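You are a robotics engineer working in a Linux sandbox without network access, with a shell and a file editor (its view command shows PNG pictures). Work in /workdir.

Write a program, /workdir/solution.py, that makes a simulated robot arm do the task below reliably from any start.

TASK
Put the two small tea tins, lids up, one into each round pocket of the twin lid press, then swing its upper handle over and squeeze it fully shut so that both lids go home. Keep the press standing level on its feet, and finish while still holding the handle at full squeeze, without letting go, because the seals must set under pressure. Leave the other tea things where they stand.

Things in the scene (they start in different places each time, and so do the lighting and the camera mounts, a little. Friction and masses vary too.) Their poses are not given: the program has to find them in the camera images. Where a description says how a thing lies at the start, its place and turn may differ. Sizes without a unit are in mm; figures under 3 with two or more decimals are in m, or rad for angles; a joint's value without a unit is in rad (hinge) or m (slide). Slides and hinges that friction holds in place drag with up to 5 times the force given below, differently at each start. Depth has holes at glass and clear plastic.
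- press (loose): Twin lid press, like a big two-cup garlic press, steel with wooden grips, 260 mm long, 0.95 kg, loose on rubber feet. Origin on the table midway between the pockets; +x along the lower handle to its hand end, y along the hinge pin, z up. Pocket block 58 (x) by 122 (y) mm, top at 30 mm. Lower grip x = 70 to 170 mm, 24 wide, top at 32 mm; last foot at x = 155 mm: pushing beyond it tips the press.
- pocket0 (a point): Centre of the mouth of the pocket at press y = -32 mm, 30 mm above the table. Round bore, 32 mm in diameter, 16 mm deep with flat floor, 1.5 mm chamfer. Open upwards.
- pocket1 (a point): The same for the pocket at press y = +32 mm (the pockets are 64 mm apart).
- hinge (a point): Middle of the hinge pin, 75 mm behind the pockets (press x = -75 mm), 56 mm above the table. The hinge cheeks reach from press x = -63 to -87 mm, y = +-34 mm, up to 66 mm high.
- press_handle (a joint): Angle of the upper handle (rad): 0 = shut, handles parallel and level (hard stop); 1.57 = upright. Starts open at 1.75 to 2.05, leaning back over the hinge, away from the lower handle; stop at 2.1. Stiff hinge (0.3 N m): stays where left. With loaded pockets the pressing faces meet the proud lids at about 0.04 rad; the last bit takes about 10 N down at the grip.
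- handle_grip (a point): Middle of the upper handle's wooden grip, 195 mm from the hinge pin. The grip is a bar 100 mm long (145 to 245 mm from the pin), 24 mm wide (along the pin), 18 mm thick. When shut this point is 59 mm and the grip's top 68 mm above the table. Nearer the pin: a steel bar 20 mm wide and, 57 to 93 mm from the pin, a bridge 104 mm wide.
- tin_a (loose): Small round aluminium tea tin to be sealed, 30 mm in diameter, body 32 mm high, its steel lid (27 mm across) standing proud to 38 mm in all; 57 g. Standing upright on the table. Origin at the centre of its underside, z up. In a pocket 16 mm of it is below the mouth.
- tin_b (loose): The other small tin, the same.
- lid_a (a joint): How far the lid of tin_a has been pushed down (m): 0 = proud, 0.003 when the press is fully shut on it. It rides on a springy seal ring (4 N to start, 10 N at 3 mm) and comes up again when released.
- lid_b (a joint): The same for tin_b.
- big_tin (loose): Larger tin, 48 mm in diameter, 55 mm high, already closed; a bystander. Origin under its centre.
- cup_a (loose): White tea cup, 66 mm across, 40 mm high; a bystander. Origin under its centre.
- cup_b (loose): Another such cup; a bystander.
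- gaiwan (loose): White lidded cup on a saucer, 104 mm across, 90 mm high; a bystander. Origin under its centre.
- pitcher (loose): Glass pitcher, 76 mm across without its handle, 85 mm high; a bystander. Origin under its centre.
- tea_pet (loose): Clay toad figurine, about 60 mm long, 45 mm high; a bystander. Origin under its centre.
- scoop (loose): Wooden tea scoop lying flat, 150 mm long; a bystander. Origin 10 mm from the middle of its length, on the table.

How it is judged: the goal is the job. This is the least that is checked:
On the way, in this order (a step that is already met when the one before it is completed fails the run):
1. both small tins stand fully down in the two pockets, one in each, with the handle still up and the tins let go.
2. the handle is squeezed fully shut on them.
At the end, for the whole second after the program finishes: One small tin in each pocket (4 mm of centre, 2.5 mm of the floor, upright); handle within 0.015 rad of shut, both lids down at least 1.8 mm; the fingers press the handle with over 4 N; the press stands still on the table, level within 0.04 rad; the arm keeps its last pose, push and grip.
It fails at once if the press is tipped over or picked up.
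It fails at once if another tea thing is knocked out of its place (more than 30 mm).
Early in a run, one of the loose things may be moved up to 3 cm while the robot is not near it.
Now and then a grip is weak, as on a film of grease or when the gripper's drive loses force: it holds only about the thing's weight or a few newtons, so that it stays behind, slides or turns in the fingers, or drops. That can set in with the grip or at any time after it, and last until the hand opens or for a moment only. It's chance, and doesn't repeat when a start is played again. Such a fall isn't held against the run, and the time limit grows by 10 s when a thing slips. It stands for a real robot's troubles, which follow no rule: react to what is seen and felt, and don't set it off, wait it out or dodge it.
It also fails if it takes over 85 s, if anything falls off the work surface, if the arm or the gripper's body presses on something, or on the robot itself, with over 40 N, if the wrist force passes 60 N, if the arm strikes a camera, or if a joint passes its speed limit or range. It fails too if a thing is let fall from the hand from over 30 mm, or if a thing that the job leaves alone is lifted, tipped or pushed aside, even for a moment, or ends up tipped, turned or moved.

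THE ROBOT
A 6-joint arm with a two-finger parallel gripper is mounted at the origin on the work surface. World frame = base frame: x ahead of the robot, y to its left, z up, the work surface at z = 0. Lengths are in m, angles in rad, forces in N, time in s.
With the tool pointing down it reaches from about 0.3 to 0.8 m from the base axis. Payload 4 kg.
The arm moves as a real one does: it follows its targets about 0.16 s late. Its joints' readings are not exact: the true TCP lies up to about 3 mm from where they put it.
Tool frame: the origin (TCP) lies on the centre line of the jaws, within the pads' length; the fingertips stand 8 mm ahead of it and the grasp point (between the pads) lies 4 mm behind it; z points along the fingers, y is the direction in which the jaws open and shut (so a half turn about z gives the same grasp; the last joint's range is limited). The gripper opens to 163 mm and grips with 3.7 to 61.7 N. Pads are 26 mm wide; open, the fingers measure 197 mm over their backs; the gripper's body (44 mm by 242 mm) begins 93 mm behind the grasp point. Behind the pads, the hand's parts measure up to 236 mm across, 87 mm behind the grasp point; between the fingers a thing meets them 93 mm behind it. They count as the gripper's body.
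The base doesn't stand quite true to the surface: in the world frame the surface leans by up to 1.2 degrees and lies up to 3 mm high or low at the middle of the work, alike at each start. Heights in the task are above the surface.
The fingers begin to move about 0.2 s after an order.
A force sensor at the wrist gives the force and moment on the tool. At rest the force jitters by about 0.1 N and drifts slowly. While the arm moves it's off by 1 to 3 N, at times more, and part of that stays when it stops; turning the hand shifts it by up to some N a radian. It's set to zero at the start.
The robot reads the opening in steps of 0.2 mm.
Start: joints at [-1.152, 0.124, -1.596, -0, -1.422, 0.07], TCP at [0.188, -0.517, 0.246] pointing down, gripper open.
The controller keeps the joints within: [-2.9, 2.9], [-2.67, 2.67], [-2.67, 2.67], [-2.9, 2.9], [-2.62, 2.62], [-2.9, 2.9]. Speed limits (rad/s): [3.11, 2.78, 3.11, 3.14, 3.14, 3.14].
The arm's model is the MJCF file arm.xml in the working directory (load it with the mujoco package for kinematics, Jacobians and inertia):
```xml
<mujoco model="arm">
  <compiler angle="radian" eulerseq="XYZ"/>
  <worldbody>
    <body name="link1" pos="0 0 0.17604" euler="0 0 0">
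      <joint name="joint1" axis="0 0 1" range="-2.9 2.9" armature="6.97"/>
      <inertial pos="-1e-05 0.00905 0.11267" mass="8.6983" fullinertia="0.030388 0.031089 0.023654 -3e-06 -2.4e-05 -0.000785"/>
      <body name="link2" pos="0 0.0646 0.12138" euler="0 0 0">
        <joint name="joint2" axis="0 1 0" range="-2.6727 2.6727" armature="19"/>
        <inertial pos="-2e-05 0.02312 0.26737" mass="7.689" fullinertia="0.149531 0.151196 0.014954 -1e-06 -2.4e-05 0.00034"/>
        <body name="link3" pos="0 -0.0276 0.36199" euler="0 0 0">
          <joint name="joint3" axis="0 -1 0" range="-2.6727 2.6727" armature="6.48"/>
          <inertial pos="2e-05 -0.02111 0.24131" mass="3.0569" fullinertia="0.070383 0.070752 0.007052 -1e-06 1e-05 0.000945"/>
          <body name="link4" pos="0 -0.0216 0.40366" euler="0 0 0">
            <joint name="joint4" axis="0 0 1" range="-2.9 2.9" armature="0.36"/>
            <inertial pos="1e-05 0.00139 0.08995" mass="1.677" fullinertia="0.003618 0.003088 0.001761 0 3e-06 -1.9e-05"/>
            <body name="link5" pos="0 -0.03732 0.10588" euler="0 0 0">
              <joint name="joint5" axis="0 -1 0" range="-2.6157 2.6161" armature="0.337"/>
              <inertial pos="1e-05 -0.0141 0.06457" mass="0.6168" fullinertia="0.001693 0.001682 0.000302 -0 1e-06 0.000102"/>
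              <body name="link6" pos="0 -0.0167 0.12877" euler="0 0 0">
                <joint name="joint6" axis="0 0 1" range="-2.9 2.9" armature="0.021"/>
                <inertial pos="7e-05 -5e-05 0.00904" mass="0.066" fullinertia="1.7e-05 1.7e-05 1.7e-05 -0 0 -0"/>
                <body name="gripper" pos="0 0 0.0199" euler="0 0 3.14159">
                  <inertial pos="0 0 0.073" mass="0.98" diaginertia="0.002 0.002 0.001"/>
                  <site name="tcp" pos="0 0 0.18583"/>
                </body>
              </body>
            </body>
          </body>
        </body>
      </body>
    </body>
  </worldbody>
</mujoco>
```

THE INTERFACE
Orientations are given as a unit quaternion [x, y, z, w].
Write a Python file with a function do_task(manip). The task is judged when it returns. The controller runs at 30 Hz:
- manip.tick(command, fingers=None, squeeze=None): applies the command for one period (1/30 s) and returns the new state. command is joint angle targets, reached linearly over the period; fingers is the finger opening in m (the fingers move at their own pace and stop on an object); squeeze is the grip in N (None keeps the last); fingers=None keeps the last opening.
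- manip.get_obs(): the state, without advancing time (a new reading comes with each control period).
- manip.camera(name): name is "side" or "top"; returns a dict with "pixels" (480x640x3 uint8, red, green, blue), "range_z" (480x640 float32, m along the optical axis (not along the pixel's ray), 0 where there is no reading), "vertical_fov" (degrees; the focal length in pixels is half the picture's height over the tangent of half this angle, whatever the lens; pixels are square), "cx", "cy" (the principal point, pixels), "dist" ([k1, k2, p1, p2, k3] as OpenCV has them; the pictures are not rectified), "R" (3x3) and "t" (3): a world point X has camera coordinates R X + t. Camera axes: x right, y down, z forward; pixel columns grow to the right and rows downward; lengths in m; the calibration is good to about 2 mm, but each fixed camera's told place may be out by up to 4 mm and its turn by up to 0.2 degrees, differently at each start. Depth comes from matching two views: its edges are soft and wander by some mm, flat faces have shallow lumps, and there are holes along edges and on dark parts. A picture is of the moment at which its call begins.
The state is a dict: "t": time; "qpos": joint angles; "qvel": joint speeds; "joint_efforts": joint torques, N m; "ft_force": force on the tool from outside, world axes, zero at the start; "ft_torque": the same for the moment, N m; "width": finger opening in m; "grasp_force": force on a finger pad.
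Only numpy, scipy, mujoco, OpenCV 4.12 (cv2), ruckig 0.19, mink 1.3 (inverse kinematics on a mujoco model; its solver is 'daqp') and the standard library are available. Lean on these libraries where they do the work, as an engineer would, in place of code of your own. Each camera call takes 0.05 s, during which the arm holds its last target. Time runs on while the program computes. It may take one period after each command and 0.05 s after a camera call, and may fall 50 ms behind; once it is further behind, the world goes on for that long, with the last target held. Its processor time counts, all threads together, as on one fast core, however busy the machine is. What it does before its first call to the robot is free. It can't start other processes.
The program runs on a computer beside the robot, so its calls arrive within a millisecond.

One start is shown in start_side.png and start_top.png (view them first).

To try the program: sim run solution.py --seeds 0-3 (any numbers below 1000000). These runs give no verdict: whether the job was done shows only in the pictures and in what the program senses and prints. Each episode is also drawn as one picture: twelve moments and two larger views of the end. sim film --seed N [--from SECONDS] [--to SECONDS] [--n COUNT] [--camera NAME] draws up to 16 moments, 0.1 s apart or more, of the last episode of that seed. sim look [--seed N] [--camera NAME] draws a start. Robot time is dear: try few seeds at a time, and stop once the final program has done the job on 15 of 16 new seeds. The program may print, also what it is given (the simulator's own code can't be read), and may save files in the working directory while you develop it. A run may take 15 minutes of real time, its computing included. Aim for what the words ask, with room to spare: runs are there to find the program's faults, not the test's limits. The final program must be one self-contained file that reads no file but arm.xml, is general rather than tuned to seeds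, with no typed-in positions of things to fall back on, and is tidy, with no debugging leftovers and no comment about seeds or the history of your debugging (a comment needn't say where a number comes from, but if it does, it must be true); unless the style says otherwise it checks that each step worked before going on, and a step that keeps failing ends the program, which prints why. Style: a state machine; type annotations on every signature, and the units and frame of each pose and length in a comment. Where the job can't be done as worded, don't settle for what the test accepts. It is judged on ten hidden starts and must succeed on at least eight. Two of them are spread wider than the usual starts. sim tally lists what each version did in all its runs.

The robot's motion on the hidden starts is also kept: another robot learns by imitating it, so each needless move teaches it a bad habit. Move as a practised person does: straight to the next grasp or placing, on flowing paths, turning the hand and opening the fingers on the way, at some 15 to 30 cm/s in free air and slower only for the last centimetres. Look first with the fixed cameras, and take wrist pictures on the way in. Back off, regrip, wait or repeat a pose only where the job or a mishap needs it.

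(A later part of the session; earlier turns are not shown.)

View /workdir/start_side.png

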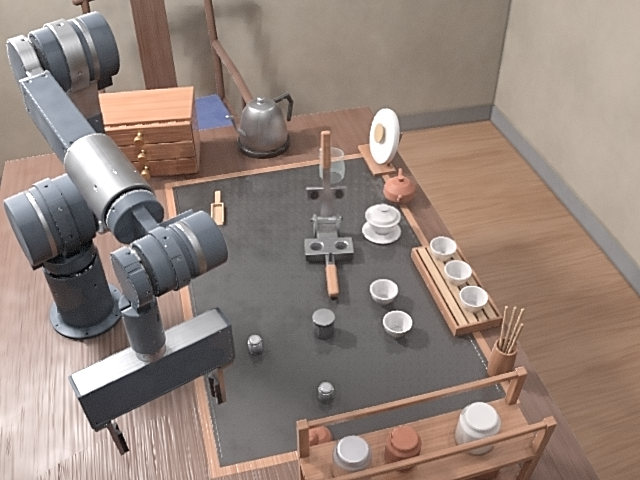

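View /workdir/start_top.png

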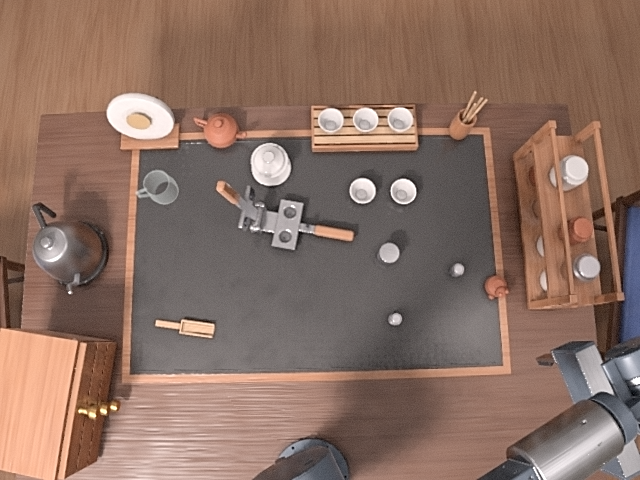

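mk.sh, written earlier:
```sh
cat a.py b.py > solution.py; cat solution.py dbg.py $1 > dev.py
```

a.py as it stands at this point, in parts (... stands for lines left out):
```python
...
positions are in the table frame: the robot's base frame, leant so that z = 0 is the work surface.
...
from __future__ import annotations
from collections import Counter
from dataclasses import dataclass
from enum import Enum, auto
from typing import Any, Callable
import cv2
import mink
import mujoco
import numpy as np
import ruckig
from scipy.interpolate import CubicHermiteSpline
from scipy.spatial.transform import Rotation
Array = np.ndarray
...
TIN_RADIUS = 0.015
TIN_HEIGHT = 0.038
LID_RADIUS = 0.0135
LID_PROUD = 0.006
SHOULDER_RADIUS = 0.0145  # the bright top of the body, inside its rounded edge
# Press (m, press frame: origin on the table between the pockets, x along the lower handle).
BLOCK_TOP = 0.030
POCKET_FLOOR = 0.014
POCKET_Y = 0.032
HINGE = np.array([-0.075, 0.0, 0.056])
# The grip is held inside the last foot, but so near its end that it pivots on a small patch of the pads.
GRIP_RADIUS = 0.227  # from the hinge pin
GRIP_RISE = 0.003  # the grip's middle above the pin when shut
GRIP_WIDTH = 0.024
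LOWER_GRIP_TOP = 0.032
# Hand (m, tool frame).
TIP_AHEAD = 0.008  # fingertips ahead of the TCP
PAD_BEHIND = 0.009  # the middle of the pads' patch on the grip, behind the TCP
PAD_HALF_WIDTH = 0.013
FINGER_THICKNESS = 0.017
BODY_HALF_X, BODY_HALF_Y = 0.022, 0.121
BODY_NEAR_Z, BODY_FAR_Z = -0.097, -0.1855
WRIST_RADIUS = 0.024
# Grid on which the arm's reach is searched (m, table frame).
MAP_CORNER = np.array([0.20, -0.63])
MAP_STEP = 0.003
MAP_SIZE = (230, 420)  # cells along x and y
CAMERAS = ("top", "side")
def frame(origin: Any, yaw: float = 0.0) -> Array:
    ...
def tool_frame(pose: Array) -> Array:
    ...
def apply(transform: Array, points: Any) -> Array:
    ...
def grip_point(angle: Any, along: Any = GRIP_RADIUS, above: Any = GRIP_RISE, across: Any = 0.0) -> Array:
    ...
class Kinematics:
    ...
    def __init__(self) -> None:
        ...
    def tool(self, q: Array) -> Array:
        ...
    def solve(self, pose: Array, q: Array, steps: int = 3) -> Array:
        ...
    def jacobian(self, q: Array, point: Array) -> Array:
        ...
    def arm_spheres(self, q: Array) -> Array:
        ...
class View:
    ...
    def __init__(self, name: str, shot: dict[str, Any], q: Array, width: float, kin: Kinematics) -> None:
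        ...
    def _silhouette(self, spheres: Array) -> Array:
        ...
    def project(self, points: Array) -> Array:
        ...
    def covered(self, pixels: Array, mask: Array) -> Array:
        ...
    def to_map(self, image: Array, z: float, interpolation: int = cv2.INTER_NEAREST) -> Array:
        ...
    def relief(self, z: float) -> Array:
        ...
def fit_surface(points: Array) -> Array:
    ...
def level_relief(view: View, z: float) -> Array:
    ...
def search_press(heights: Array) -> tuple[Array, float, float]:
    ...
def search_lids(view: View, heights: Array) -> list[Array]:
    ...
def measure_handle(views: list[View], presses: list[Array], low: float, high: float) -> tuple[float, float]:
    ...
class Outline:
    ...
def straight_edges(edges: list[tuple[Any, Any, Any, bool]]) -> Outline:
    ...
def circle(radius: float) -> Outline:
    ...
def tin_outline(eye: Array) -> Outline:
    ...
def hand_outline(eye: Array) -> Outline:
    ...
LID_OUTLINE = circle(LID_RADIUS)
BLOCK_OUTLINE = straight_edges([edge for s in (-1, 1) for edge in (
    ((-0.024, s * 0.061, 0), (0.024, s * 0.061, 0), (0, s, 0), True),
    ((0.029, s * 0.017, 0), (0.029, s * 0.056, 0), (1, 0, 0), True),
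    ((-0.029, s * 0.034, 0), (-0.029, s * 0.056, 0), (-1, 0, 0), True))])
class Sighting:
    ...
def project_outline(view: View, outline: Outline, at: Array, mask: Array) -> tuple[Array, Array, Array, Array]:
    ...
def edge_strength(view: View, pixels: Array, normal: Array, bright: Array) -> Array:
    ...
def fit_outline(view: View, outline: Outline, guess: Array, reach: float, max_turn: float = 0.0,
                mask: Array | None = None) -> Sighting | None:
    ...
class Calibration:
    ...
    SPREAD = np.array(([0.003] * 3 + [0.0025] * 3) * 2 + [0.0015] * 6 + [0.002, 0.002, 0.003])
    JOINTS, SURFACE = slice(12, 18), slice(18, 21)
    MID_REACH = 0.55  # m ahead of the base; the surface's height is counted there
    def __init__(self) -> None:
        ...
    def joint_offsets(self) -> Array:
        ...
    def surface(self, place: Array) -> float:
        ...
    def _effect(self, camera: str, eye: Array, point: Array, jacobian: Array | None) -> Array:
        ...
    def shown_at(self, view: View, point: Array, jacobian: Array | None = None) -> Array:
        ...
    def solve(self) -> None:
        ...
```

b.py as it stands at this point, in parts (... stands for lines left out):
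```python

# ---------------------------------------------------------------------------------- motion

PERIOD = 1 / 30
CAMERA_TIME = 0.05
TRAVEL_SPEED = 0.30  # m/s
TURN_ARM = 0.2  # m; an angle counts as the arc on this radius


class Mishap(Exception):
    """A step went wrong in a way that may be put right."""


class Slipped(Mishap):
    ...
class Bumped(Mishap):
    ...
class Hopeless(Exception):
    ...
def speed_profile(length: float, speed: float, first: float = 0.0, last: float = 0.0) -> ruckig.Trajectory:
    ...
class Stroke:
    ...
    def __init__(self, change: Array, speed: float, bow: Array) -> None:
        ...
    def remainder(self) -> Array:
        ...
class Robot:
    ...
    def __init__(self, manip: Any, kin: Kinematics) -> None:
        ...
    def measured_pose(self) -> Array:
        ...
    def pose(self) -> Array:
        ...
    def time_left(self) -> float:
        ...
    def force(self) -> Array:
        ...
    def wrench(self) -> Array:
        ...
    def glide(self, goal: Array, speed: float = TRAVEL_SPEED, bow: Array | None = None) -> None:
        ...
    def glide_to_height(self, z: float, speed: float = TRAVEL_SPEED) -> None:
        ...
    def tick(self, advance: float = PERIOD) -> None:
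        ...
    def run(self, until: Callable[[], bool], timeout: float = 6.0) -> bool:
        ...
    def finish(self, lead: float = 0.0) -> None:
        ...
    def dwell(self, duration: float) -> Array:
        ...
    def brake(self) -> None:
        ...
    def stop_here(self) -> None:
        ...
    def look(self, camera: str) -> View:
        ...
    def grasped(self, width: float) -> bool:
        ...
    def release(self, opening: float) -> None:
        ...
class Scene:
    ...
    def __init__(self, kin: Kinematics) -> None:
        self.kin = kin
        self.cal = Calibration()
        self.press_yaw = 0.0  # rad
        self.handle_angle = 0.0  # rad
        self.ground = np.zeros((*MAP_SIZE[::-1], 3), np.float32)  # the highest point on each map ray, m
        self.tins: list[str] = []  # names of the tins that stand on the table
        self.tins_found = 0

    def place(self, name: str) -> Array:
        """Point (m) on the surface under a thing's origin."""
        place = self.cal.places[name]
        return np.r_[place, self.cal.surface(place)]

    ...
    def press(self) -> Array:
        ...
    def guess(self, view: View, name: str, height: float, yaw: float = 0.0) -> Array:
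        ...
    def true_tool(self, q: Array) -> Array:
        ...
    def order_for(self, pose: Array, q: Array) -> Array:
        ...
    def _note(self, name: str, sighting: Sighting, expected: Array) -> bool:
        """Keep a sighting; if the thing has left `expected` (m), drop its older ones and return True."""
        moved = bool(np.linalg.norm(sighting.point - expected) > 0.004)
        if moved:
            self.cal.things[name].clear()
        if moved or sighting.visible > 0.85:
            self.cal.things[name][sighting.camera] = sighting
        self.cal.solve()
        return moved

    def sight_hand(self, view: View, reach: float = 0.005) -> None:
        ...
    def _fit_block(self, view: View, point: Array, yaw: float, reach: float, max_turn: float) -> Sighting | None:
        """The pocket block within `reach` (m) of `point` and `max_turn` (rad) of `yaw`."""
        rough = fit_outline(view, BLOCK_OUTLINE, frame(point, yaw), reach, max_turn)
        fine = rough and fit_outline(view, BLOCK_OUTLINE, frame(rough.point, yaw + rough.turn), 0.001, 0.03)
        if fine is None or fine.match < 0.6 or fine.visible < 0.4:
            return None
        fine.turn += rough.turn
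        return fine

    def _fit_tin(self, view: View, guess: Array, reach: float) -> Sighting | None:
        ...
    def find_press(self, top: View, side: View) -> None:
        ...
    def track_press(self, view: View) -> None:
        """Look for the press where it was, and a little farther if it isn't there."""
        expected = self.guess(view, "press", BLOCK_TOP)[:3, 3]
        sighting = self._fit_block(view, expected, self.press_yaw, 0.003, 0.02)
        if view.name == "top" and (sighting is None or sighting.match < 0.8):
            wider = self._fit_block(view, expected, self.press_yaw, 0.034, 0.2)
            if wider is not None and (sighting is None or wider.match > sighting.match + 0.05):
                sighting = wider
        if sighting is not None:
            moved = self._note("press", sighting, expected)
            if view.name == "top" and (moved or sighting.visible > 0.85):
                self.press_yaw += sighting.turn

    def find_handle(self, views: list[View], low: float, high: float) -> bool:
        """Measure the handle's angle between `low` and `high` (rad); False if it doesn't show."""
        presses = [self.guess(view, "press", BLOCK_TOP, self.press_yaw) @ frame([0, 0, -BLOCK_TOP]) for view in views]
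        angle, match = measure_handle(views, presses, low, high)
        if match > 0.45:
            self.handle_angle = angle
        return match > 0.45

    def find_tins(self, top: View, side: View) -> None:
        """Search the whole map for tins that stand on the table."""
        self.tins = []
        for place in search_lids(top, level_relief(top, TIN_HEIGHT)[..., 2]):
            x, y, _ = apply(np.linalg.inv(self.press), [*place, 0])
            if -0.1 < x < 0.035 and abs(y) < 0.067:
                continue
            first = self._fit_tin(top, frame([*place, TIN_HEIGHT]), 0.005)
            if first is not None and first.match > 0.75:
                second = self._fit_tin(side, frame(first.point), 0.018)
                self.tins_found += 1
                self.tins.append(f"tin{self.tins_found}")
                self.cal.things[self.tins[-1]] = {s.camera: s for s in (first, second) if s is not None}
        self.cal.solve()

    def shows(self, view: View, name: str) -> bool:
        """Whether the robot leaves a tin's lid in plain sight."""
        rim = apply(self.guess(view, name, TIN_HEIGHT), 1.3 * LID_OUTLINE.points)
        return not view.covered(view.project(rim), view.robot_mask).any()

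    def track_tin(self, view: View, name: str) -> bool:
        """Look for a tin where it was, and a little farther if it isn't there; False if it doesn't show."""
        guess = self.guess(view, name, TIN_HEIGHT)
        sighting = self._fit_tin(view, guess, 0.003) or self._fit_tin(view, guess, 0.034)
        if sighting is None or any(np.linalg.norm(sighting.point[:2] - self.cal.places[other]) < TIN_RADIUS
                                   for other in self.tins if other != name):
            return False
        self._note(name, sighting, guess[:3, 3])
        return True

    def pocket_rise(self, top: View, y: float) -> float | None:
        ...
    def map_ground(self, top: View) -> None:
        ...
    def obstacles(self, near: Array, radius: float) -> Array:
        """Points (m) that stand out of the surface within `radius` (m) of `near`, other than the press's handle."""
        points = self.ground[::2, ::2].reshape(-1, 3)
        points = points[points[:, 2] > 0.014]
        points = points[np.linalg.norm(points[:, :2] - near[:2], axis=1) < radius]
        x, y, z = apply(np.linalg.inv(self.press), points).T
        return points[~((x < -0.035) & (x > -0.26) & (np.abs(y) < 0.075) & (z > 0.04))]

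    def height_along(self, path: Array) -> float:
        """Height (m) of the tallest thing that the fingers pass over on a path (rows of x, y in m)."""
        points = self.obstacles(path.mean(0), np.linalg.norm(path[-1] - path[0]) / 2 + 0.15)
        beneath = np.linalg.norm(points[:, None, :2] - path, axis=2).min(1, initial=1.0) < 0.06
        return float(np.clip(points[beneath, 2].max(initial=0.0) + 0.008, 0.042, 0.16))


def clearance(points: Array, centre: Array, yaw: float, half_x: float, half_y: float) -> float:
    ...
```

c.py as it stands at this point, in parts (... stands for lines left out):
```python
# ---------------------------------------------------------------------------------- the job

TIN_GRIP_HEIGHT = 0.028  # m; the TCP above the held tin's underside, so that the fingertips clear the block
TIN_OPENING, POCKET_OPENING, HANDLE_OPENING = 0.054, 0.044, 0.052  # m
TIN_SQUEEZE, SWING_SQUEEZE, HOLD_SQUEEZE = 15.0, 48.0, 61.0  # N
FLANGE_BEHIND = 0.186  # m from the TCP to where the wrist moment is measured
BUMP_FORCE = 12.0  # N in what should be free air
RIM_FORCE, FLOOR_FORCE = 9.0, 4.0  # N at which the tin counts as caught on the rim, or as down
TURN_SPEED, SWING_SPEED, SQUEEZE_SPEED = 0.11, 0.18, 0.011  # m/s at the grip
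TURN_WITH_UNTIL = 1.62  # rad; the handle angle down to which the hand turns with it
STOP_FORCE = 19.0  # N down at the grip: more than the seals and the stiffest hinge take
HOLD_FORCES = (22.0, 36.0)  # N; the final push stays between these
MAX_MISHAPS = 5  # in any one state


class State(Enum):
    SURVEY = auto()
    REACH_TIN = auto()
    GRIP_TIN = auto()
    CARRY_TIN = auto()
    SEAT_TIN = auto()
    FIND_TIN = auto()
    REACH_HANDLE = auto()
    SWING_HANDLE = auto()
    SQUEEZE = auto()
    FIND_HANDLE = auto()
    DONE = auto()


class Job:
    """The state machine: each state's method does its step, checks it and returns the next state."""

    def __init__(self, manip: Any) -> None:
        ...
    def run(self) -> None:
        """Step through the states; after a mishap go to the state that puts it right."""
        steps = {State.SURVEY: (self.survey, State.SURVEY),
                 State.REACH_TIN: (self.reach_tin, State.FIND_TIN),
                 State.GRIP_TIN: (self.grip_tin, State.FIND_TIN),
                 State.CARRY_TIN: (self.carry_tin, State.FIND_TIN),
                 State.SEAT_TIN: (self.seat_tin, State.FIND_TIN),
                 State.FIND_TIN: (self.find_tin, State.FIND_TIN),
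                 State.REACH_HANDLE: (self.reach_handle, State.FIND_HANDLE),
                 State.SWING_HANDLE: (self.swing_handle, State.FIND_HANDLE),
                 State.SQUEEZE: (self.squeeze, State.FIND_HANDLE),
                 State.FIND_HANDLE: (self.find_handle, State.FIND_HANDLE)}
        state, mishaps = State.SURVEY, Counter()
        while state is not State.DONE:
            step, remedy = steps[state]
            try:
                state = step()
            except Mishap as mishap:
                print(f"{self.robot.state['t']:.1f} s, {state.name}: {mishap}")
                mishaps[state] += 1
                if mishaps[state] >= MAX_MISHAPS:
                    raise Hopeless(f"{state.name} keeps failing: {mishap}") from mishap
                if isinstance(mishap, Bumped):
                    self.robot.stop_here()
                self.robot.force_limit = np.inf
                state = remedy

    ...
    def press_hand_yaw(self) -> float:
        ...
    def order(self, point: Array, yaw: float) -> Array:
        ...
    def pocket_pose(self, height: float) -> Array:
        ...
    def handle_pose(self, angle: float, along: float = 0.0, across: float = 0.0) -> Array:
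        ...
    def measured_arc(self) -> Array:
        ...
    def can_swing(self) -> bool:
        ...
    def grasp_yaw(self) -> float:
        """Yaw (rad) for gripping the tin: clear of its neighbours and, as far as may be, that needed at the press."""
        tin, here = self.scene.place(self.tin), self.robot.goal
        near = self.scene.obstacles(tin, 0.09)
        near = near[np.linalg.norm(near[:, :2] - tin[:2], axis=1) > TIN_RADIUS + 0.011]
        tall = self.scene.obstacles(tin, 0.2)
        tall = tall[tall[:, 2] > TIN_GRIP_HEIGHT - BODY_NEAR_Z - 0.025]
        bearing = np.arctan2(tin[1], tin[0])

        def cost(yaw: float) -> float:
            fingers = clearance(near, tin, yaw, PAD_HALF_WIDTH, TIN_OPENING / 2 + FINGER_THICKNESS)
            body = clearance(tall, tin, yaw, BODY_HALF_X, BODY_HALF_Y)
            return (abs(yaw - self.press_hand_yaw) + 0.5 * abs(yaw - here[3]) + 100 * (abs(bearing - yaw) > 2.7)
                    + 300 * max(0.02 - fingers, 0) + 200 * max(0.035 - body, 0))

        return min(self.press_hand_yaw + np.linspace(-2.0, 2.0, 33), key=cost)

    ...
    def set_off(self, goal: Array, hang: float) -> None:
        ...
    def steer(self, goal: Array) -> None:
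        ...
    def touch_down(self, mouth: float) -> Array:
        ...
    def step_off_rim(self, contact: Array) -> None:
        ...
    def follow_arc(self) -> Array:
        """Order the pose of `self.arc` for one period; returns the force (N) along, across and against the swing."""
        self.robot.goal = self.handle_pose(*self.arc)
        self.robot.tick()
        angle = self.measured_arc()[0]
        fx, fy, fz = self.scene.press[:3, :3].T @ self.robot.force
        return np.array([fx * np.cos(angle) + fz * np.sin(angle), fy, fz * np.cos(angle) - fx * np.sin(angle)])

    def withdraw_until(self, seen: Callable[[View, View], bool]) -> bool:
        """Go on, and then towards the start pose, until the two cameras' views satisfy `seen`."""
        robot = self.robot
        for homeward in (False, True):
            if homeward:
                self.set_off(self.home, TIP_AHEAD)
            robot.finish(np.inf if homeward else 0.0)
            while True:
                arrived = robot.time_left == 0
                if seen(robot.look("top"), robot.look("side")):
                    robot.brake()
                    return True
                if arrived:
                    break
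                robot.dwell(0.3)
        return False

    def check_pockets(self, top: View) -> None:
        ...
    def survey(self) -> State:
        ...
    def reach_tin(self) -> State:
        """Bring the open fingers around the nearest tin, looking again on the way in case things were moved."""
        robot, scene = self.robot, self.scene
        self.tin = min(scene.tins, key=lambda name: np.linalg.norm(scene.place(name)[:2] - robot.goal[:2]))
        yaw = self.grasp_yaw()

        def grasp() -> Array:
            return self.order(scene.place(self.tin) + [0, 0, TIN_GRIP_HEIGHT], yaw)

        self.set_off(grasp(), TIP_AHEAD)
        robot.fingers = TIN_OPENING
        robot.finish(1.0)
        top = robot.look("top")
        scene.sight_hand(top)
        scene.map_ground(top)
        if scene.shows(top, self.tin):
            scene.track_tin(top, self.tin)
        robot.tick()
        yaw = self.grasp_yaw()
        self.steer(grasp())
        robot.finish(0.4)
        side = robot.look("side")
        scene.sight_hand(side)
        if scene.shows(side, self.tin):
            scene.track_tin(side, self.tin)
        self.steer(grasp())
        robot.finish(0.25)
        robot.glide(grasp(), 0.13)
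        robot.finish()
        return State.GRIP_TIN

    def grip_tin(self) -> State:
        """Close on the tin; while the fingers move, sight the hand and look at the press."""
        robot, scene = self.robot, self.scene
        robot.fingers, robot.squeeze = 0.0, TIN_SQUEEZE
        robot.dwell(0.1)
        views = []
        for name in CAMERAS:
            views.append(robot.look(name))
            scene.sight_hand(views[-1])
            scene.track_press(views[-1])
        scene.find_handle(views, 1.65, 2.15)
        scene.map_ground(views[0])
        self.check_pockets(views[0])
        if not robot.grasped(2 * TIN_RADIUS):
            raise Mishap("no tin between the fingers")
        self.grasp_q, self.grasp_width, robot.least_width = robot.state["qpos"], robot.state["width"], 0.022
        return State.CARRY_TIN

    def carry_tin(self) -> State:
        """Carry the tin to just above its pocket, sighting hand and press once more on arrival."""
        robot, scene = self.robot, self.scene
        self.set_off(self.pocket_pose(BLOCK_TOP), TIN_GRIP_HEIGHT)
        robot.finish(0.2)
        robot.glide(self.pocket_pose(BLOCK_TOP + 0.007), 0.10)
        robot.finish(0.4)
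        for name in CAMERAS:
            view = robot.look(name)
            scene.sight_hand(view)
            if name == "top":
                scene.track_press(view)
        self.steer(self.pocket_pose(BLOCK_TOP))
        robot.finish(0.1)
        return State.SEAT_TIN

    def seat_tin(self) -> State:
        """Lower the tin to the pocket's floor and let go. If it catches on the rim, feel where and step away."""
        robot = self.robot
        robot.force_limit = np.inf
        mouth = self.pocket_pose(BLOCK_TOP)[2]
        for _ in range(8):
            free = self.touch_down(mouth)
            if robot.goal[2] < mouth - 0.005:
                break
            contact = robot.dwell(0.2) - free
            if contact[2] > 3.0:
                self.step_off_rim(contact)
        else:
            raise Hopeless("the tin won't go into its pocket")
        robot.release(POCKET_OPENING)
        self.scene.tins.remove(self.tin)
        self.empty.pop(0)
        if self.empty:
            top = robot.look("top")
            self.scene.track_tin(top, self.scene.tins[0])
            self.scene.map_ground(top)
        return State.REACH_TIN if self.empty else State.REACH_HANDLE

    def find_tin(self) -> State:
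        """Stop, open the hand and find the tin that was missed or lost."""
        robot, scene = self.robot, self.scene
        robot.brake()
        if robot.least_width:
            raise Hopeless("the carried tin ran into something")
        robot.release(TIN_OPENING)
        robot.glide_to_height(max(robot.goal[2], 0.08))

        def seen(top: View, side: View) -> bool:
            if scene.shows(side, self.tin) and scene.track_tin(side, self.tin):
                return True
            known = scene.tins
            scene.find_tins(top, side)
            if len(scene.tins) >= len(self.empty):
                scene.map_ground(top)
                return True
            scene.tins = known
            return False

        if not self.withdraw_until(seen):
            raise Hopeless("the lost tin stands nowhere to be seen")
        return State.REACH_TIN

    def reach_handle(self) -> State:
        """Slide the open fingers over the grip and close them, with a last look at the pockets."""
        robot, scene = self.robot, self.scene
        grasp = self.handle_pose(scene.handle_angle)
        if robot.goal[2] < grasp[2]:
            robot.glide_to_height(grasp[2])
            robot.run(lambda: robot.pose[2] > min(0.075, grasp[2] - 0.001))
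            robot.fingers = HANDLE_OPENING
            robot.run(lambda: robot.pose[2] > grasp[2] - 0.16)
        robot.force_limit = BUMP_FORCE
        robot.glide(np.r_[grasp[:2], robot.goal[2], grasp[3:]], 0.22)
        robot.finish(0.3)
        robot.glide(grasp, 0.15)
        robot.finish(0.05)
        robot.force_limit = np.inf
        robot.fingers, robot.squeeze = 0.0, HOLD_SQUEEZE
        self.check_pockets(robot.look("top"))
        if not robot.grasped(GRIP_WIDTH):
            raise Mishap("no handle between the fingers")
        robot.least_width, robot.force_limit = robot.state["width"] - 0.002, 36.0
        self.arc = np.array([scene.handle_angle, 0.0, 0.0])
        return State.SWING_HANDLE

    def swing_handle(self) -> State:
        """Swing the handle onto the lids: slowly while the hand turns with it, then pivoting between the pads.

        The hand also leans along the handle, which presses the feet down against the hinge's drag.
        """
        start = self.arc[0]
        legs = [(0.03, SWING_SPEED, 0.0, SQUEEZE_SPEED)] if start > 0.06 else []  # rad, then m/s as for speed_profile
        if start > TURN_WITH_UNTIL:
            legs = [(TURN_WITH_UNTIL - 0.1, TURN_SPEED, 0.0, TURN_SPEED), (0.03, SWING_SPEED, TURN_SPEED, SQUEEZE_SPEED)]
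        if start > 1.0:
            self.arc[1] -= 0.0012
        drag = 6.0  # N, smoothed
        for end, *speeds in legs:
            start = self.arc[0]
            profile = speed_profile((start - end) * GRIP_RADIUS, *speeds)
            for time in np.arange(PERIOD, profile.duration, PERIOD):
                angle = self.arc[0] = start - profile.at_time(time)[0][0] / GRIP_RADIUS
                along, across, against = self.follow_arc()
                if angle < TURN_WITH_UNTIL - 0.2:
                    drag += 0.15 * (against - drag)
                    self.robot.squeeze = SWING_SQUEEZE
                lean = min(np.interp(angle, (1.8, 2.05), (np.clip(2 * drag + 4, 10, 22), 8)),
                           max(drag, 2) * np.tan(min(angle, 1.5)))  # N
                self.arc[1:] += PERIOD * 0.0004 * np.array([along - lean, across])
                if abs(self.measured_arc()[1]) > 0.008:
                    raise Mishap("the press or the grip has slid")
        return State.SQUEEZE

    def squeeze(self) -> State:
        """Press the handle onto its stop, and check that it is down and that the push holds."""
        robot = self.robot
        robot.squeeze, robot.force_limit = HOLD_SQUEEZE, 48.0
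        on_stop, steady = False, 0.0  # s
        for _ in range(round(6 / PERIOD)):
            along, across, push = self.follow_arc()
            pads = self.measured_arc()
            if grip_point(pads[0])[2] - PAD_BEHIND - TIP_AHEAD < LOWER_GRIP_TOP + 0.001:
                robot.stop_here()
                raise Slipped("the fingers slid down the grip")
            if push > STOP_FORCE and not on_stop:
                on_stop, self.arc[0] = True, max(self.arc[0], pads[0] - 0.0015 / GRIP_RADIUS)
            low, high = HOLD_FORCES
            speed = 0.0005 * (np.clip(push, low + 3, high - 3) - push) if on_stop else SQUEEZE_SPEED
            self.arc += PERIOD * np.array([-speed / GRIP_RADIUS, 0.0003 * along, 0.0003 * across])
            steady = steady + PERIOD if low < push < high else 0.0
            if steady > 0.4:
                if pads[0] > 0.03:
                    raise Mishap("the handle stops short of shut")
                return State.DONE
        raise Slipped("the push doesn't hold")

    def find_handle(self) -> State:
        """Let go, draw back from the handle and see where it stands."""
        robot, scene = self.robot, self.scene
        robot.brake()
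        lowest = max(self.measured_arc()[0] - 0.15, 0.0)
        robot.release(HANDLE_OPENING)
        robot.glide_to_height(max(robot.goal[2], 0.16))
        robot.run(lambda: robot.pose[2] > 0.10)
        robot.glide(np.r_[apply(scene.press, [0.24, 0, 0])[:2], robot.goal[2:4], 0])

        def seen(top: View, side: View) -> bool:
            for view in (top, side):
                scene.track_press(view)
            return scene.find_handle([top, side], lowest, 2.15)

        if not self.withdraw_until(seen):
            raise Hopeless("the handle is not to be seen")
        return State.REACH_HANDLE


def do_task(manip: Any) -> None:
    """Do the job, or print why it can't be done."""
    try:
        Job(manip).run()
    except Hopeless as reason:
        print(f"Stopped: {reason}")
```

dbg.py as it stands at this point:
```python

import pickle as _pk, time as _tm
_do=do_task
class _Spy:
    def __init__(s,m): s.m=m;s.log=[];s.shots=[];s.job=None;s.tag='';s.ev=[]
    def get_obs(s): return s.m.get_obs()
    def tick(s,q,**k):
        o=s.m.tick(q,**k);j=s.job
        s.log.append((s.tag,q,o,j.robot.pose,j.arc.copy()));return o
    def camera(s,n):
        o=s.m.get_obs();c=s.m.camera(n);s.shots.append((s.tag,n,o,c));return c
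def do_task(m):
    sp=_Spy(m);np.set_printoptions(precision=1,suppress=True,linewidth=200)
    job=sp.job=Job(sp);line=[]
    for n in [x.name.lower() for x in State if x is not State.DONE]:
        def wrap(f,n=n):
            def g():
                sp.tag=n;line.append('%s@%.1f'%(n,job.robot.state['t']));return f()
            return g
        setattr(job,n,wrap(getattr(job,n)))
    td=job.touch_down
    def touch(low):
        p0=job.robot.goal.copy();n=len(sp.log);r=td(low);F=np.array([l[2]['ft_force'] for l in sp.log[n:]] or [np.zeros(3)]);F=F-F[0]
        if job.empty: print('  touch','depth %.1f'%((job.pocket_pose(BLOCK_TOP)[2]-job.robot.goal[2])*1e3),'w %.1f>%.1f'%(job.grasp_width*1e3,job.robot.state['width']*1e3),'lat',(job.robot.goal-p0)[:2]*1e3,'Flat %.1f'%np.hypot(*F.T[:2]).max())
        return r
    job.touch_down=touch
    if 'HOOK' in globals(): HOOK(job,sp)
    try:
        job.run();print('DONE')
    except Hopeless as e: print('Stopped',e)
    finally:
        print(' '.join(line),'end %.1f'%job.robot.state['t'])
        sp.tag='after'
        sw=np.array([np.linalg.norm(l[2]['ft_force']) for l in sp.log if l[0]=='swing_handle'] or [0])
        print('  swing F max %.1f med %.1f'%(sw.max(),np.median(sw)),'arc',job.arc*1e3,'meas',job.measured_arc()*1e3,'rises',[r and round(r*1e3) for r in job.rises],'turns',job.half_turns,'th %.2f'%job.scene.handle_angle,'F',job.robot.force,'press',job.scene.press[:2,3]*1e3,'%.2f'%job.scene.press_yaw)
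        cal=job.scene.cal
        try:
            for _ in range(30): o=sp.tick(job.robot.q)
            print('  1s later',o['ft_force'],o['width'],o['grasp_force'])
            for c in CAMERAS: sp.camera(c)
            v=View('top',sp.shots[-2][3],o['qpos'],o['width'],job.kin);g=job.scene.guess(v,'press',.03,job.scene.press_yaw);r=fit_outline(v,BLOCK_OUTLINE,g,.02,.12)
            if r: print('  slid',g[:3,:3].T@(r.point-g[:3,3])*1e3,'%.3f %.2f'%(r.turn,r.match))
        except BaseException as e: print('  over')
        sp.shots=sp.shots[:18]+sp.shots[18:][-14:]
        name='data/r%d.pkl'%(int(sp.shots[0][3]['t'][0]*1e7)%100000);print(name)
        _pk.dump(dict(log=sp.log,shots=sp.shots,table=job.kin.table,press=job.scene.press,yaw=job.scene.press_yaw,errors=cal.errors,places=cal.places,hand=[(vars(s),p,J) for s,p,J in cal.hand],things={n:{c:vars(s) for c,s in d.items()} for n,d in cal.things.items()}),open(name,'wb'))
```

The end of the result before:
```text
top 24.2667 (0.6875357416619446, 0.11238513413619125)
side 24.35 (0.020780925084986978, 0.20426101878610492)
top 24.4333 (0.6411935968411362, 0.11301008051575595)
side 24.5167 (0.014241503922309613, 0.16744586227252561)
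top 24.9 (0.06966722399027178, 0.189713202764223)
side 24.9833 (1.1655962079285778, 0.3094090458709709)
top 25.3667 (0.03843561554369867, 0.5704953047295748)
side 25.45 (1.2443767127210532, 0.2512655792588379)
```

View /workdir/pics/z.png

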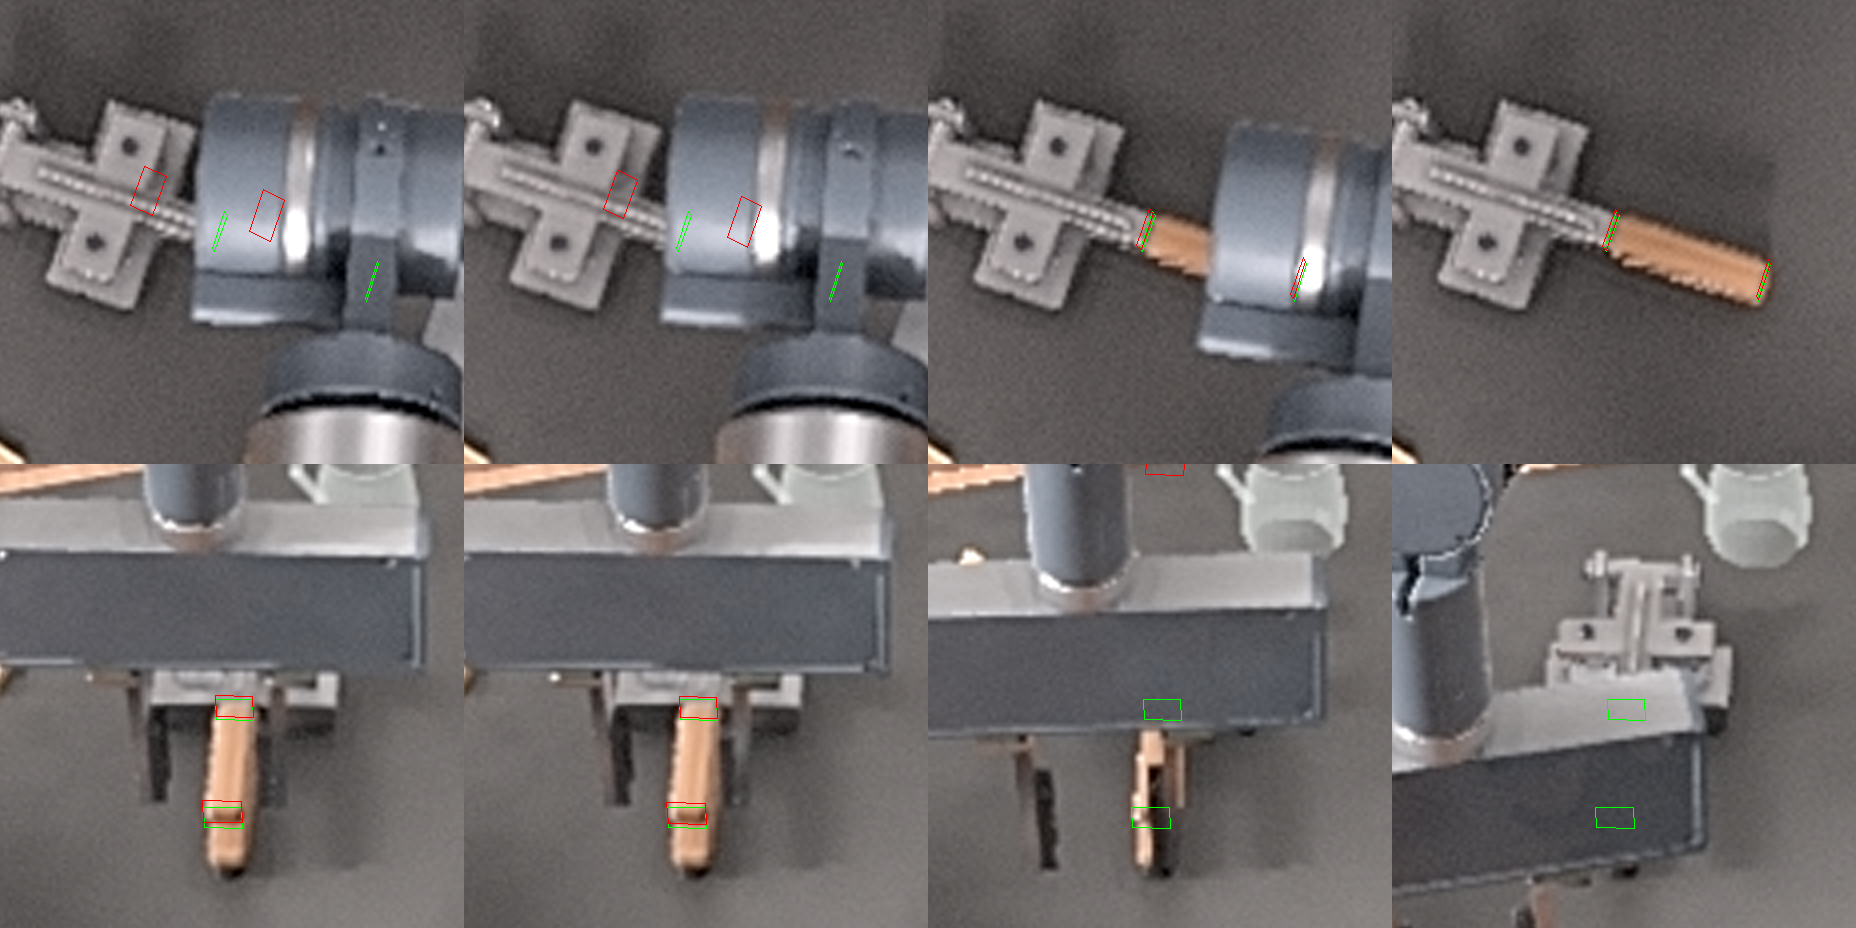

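```bash
cd /workdir; python - <<'E'
s=open('a.py').read()
s=s.replace("GRIP_RADIUS = 0.227","GRIP_RADIUS = 0.229").replace("PAD_BEHIND = 0.009","PAD_BEHIND = 0.006")
open('a.py','w').write(s)

s=open('b.py').read()
s=s.replace('''        self.tins_found = 0
''','''        self.tins_found = 0
        self.perched: dict[str, Array] = {}  # undersides (m) of tins that sit on a pocket's rim, by name
''')
s=s.replace('''        """Point (m) on the surface under a thing's origin."""
''','''        """A thing's origin (m)."""
        if name in self.perched:
            return self.perched[name]
''')
s=s.replace("if moved or sighting.visible > 0.85:\n            self.cal.things","if sighting.visible > 0.85 or sighting.camera not in self.cal.things[name]:\n            self.cal.things")
s=s.replace("if fine is None or fine.match < 0.6 or fine.visible < 0.4:","if fine is None or fine.match < 0.6 or fine.visible < 0.3 or np.trace(fine.covariance) > 0.002 ** 2:")
a=s.index('        if view.name == "top" and (sighting is None');b=s.index('    def find_handle')
s=s[:a]+'''        if sighting is None or sighting.match < 0.72:
            wider = self._fit_block(view, expected, self.press_yaw, 0.034, 0.13)
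            if wider is not None and wider.match > max(0.7, 0.1 + (sighting.match if sighting else 0)):
                sighting = wider
        if sighting is not None:
            moved = self._note("press", sighting, expected)
            if moved or view.name == "top" and sighting.visible > 0.85:
                self.press_yaw += sighting.turn

'''+s[b:]
s=s.replace('''        if match > 0.45:
            self.handle_angle = angle
        return match > 0.45''','''        grip = views[0].project(apply(presses[0], grip_point(angle, np.array([0.135, 0.195, 0.25]))))
        if match < 0.4 or views[0].covered(grip, views[0].robot_mask).any():
            return False
        self.handle_angle = angle
        return True''')
s=s.replace('''"""Measure the handle's angle between `low` and `high` (rad); False if it doesn't show."""''','''"""Measure the handle's angle between `low` and `high` (rad); False unless the first view shows its grip."""''')
s=s.replace('''        """Whether the robot leaves a tin's lid in plain sight."""
''','''        """Whether a tin stands on the table with its lid in plain sight."""
        if name in self.perched:
            return False
''')
s=s.replace("np.linalg.norm(sighting.point[:2] - self.cal.places[other])","np.linalg.norm((sighting.point - self.place(other))[:2])")
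s=s.replace('''    def height_along(''','''    def handle_points(self) -> Array:
        """Points (m) along the upper handle and across its bridge."""
        along, across = np.meshgrid([0.057, 0.093], np.linspace(-0.052, 0.052, 7))
        return apply(self.press, np.r_[grip_point(self.handle_angle, np.linspace(0.05, 0.245, 12)),
                                       grip_point(self.handle_angle, along.ravel(), -0.005, across.ravel())])

    def height_along(''')
open('b.py','w').write(s)

s=open('c.py').read()
s=s.replace("    FIND_HANDLE = auto()\n","    REGRIP_HANDLE = auto()\n    FIND_HANDLE = auto()\n")
s=s.replace("(self.squeeze, State.FIND_HANDLE),\n","(self.squeeze, State.REGRIP_HANDLE),\n                 State.REGRIP_HANDLE: (self.regrip_handle, State.FIND_HANDLE),\n")
s=s.replace('''        tin, here = self.scene.place(self.tin), self.robot.goal
''','''        if self.tin in self.scene.perched:
            return self.press_hand_yaw
        tin, here = self.scene.place(self.tin), self.robot.goal
''')
s=s.replace("tall = self.scene.obstacles(tin, 0.2)\n","tall = np.r_[self.scene.obstacles(tin, 0.2), self.scene.handle_points()]\n")
a=s.index('    def withdraw_until');b=s.index('    # States.')
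s=s[:a]+'''    def close_on_handle(self) -> View:
        """Close the fingers on the grip; returns a top view taken meanwhile."""
        robot = self.robot
        robot.fingers, robot.squeeze, robot.force_limit = 0.0, HOLD_SQUEEZE, np.inf
        top = robot.look("top")
        if not robot.grasped(GRIP_WIDTH):
            raise Mishap("no handle between the fingers")
        robot.least_width = robot.state["width"] - 0.002
        return top

    def withdraw_until(self, seen: Callable[[View, View], bool]) -> bool:
        """End the strokes under way, then go towards the start pose until top and side view satisfy `seen`."""
        robot = self.robot
        robot.finish(0.1)
        if seen(robot.look("top"), robot.look("side")):
            return True
        self.set_off(self.home, TIP_AHEAD)
        while robot.time_left:
            robot.dwell(0.3)
            if seen(robot.look("top"), robot.look("side")):
                robot.brake()
                return True
        return False

    def pockets_look_full(self, top: View) -> bool:
        """False if a pocket shows no seated tin. A hidden one is taken on the word of the touch at its floor."""
        rises = [self.scene.pocket_rise(top, y) for y in (-POCKET_Y, POCKET_Y)]
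        return all(rise is None or SEATED_RISE[0] < rise < SEATED_RISE[1] for rise in rises)

    def recount(self, top: View, side: View) -> bool:
        """See which pockets are filled and where the other tins stand; False if not all of them show."""
        scene = self.scene
        scene.track_press(top)
        known, empty = scene.tins, []
        scene.find_tins(top, side)
        for y in (-POCKET_Y, POCKET_Y):
            rise = scene.pocket_rise(top, y)
            if rise is None and y in self.empty or rise is not None and rise < SEATED_RISE[0]:
                empty.append(y)
            elif rise is not None and rise > SEATED_RISE[1]:
                empty.insert(0, y)
                scene.tins.append(f"tin on the rim at {y}")
                scene.perched[scene.tins[-1]] = apply(scene.press, [0, y, BLOCK_TOP])
        if len(scene.tins) < len(empty):
            scene.tins = known
            return False
        self.empty = empty
        scene.map_ground(top)
        return True

'''+s[b:]
s=s.replace("MAX_MISHAPS = 5","SEATED_RISE = (0.006, 0.030)  # m; how far a seated tin's lid may seem to stand above the block\nMAX_MISHAPS = 5")
s=s.replace("        self.check_pockets(views[0])\n","")
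s=s.replace('''        if scene.shows(top, self.tin):
            scene.track_tin(top, self.tin)
        robot.tick()''','''        if scene.shows(top, self.tin) and not scene.track_tin(top, self.tin):
            raise Mishap("the tin is not where it was")
        robot.tick()''')
s=s.replace('''        robot.finish(0.2)
        robot.glide(self.pocket_pose(BLOCK_TOP + 0.007), 0.10)''','''        robot.finish(0.9)
        scene.track_press(robot.look("side"))
        self.steer(self.pocket_pose(BLOCK_TOP))
        robot.finish(0.2)
        robot.glide(self.pocket_pose(BLOCK_TOP + 0.007), 0.10)''')
s=s.replace('''            if name == "top":
                scene.track_press(view)''','''            scene.track_press(view)''')
s=s.replace('''        robot.release(POCKET_OPENING)
''','''        robot.goal[2] += 0.0015
        robot.release(POCKET_OPENING)
''')
s=s.replace('''            self.scene.track_tin(top, self.scene.tins[0])
''','''            if self.scene.shows(top, self.scene.tins[0]):
                self.scene.track_tin(top, self.scene.tins[0])
''')
a=s.index('    def find_tin');b=s.index('def do_task')
s=s[:a]+'''    def find_tin(self) -> State:
        """Stop and find the tin that was missed or lost. One that is still held is lifted clear and carried on."""
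        robot, scene = self.robot, self.scene
        robot.brake()
        if robot.least_width:
            robot.glide_to_height(robot.goal[2] + 0.03)
            robot.finish()
            return State.CARRY_TIN
        robot.release(TIN_OPENING)
        robot.glide_to_height(max(robot.goal[2], 0.065))

        def seen(top: View, side: View) -> bool:
            left_behind = self.tin in scene.tins and scene.shows(side, self.tin) and scene.track_tin(side, self.tin)
            return left_behind or self.recount(top, side)

        if not self.withdraw_until(seen):
            raise Hopeless("a tin is missing, or lies on its side")
        return State.REACH_TIN if self.empty else State.REACH_HANDLE

    def reach_handle(self) -> State:
        """Slide the open fingers over the grip and close them, with a last look at the pockets."""
        robot, scene = self.robot, self.scene
        grasp = self.handle_pose(scene.handle_angle)
        aside = abs(apply(np.linalg.inv(scene.press), robot.goal[:3])[1]) > POCKET_Y + 0.008
        height = max(grasp[2] + 0.05, 0.16) if aside else grasp[2]  # from the side the way leads over the handle
        if robot.goal[2] < height:
            robot.glide_to_height(height)
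            robot.run(lambda: robot.pose[2] > height - (0.06 if aside else 0.16))
        robot.fingers, robot.force_limit = HANDLE_OPENING, BUMP_FORCE
        robot.glide(np.r_[grasp[:2], robot.goal[2], grasp[3:]], 0.22)
        robot.finish(0.25)
        robot.glide(grasp, 0.15)
        robot.finish(0.05)
        top = self.close_on_handle()
        if scene.handle_angle > 1.6 and not self.pockets_look_full(top) and not self.pockets_look_full(robot.look("top")):
            print(f"{robot.state['t']:.1f} s: a tin is not down in its pocket")
            robot.release(HANDLE_OPENING)
            robot.glide(np.r_[apply(scene.press, [0.02, 0, 0])[:2], robot.goal[2:]])
            return State.FIND_TIN
        scene.track_press(top)
        self.arc = np.r_[scene.handle_angle, self.measured_arc()[1:] * 0]
        return State.SWING_HANDLE

    def swing_handle(self) -> State:
        """Swing the handle onto the lids: slowly while the hand turns with it, then pivoting between the pads.

        The hand also leans along the handle, which presses the feet down against the hinge's drag.
        """
        robot, start = self.robot, self.arc[0]
        end = 0.025 if start > 1.0 else 0.09  # rad; a low handle's angle is poorly seen
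        legs = [(end, SWING_SPEED, 0.0, SQUEEZE_SPEED)] if start > end + 0.02 else []  # rad, then speeds in m/s
        if start > TURN_WITH_UNTIL:
            legs = [(TURN_WITH_UNTIL - 0.1, TURN_SPEED, 0.0, TURN_SPEED), (end, SWING_SPEED, TURN_SPEED, SQUEEZE_SPEED)]
        self.arc[1] -= 0.0015 * (start > 1.0)
        robot.force_limit = 36.0
        for end, *speeds in legs:
            start = self.arc[0]
            profile = speed_profile((start - end) * GRIP_RADIUS, *speeds)
            for time in np.arange(PERIOD, profile.duration, PERIOD):
                self.arc[0] = start - profile.at_time(time)[0][0] / GRIP_RADIUS
                along, across, _ = self.follow_arc()
                angle, give, _ = self.measured_arc()
                lean = np.interp(angle, (0.6, 1.2, 1.55, 1.8, 2.05), (0, 6, 15, 15, 8))  # N
                self.arc[1:] += PERIOD * np.array([0.0005 * (along - lean), 0.0004 * across])
                if abs(give) > 0.010:
                    raise Mishap("the press or the grip has slid")
        return State.SQUEEZE

    def squeeze(self) -> State:
        """Press the handle onto its stop, and check that it is down and that the push holds."""
        robot = self.robot
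        robot.force_limit = 48.0
        low, high = HOLD_FORCES
        on_stop, steady = False, 0.0  # s
        for _ in range(round(7 / PERIOD)):
            along, across, push = self.follow_arc()
            angle = self.measured_arc()[0]
            if grip_point(angle)[2] - PAD_BEHIND - TIP_AHEAD < LOWER_GRIP_TOP + 0.001:
                raise Slipped("the fingers slid down the grip")
            if push > STOP_FORCE and not on_stop:
                on_stop = True
                self.arc[0] += ARM_LAG * SQUEEZE_SPEED / GRIP_RADIUS
            speed = 0.0005 * (np.clip(push, low + 4, high - 4) - push) if on_stop else SQUEEZE_SPEED
            self.arc += PERIOD * np.array([-speed / GRIP_RADIUS, 0.0003 * along, 0.0003 * across])
            steady = steady + PERIOD if low < push < high else 0.0
            if steady > 0.4:
                if angle > 0.035:
                    raise Mishap("the handle stops short of shut")
                return State.DONE
        raise Slipped("the push doesn't hold")

    def regrip_handle(self) -> State:
        """Take a new hold on the nearly shut handle, where its grip lies when shut or a little above."""
        robot = self.robot
        robot.stop_here()
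        robot.release(HANDLE_OPENING)
        self.arc = np.array([0.025, np.clip(self.measured_arc()[1], -0.006, 0.002), self.measured_arc()[2]])
        robot.glide(self.handle_pose(*self.arc), 0.1)
        robot.finish()
        self.close_on_handle()
        return State.SQUEEZE

    def find_handle(self) -> State:
        """Let go, rise clear of the handle and see where it stands."""
        robot, scene = self.robot, self.scene
        robot.brake()
        lowest = np.clip(self.measured_arc()[0] - 0.15, 0.0, 1.65)
        robot.release(HANDLE_OPENING)
        robot.glide(np.r_[robot.goal[:2], min(robot.goal[2] + 0.15, 0.33), robot.goal[3], 0])

        def seen(top: View, side: View) -> bool:
            for view in (top, side):
                scene.track_press(view)
            return scene.find_handle([top, side], lowest, 2.15)

        if not self.withdraw_until(seen):
            raise Hopeless("the handle is not to be seen")
        if scene.handle_angle < 1.0:  # better too deep between the pads than off their ends
            scene.handle_angle = max(scene.handle_angle - 0.03, 0.0)
        return State.REACH_HANDLE


'''+s[b:]
s=s.replace('''        scene.track_press(top)
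        self.arc = np.r_[scene.handle_angle, self.measured_arc()[1:] * 0]''','''        self.arc = np.array([scene.handle_angle, 0.0, 0.0])''')
s=s.replace("TIN_SQUEEZE, SWING_SQUEEZE, HOLD_SQUEEZE = 15.0, 48.0, 61.0","TIN_SQUEEZE, HANDLE_SQUEEZE = 15.0, 60.0").replace("HOLD_SQUEEZE","HANDLE_SQUEEZE")
open('c.py','w').write(s)
s=open('b.py').read()
s=s.replace("CAMERA_TIME = 0.05\n","CAMERA_TIME = 0.05\nARM_LAG = 0.16\n")
open('b.py','w').write(s)
s=open('dbg.py').read()
s=s.replace("[r and round(r*1e3) for r in job.rises]","RISES").replace("    td=job.touch_down","""    RISES=[];pr=job.scene.pocket_rise
    def rise(*a):
        r=pr(*a);RISES.append(r and round(r*1e3));return r
    job.scene.pocket_rise=rise
    td=job.touch_down""")
s=s.replace("sp.shots[:18]+sp.shots[18:][-14:]","sp.shots[:20]+sp.shots[20:][-12:]")
open('dbg.py','w').write(s)
E
sh mk.sh; sim run dev.py --seeds 2,4,7,8
```

```text
seed 2: ran (28.53 s, 0.2 s of it while the program computed)
  peaks (forces smoothed over 0.04 s; joint_speed as a share of its limit): {'wrist_N': 30.24, 'joint_speed': 0.45}
  printed:
      touch depth 17.6 w 28.5>28.7 lat [-0.1  0.1] Flat 2.7
    12.2 s, CARRY_TIN: the thing has left the fingers
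      touch depth 15.2 w 28.5>28.5 lat [ 0.1 -0. ] Flat 2.2
    DONE
    survey@0.1 reach_tin@0.1 grip_tin@2.7 carry_tin@3.1 seat_tin@6.3 reach_tin@8.1 grip_tin@11.2 carry_tin@11.7 find_tin@12.2 reach_tin@12.7 grip_tin@13.7 carry_tin@14.1 seat_tin@17.1 reach_handle@18.6 swing_handle@20.7 squeeze@23.8 end 26.1
      swing F max 23.3 med 15.5 arc [-58.7  10.1  -4.3] meas [-44.8   5.6  -1.9] rises [14, 19] turns 0 th 1.93 F [-5.9 -1.6 29.8] press [538.6 163.9] -1.86
      1s later [-5.6 -1.7 29.9] 0.0231 59.949385571972016
    data/r48483.pkl
seed 4: ran (27.62 s, 0.21 s of it while the program computed)
  peaks (forces smoothed over 0.04 s; joint_speed as a share of its limit): {'wrist_N': 30.58, 'joint_speed': 0.37}
  printed:
      touch depth 16.3 w 28.5>28.5 lat [ 0.1 -0.1] Flat 3.2
      touch depth 15.9 w 28.5>28.5 lat [0. 0.] Flat 2.0
    22.8 s, SQUEEZE: the fingers slid down the grip
    DONE
    survey@0.1 reach_tin@0.1 grip_tin@2.5 carry_tin@3.0 seat_tin@6.2 reach_tin@7.9 grip_tin@10.7 carry_tin@11.1 seat_tin@14.1 reach_handle@15.7 swing_handle@17.7 squeeze@20.7 regrip_handle@22.8 squeeze@24.0 end 25.2
      swing F max 29.8 med 16.2 arc [-4.6  2.7 -3.8] meas [ 9.7  1.8 -1.4] rises [16, 13] turns 0 th 1.91 F [-8.2  0.5 28. ] press [582.  173.6] -1.97
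      1s later [-5.7 -0.3 26.4] 0.02376 59.998199343681335
    data/r3116.pkl
seed 7: ran (25.26 s, 0.26 s of it while the program computed)
  peaks (forces smoothed over 0.04 s; joint_speed as a share of its limit): {'wrist_N': 29.67, 'joint_speed': 0.38}
  printed:
      touch depth 15.9 w 28.5>28.5 lat [ 0. -0.] Flat 1.0
      touch depth 16.0 w 28.5>28.5 lat [0. 0.] Flat 1.3
    DONE
    survey@0.1 reach_tin@0.1 grip_tin@2.4 carry_tin@2.9 seat_tin@5.8 reach_tin@7.5 grip_tin@10.5 carry_tin@10.9 seat_tin@14.1 reach_handle@15.7 swing_handle@17.7 squeeze@20.6 end 22.8
      swing F max 23.8 med 13.4 arc [-49.    8.5  -1.9] meas [-35.6   4.   -0.8] rises [16, 20] turns 0 th 1.85 F [-6.4 -2.3 28.8] press [577.1 181.8] -2.01
      1s later [-3.8 -1.3 27.5] 0.02343 59.96522784233093
    data/r54414.pkl
seed 8: ran (25.37 s, 0.2 s of it while the program computed)
  peaks (forces smoothed over 0.04 s; joint_speed as a share of its limit): {'wrist_N': 30.07, 'joint_speed': 0.23}
  printed:
      touch depth 12.9 w 28.5>28.5 lat [-0.   0.1] Flat 2.4
      touch depth 15.9 w 28.5>28.5 lat [0.1 0. ] Flat 1.7
    DONE
    survey@0.1 reach_tin@0.1 grip_tin@2.5 carry_tin@2.9 seat_tin@5.7 reach_tin@7.1 grip_tin@10.0 carry_tin@10.5 seat_tin@13.6 reach_handle@15.2 swing_handle@17.2 squeeze@20.5 end 23.0
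      swing F max 26.3 med 13.2 arc [-63.4   5.5  -4.4] meas [-48.7   3.6  -0.4] rises [18, 20] turns 0 th 2.02 F [-4.9 -0.6 29.8] press [481.7 124.5] -1.38
      1s later [-4.4 -0.6 29.9] 0.0231 59.9620274927895
      slid [-2.7 -0.7  0. ] -0.002 0.98
    data/r27870.pkl
seed 2 drawn, picture: /workdir/pics/film_27_2.png
seed 4 drawn, picture: /workdir/pics/film_27_4.png
seed 7 drawn, picture: /workdir/pics/film_27_7.png
seed 8 drawn, picture: /workdir/pics/film_27_8.png
4 run
```

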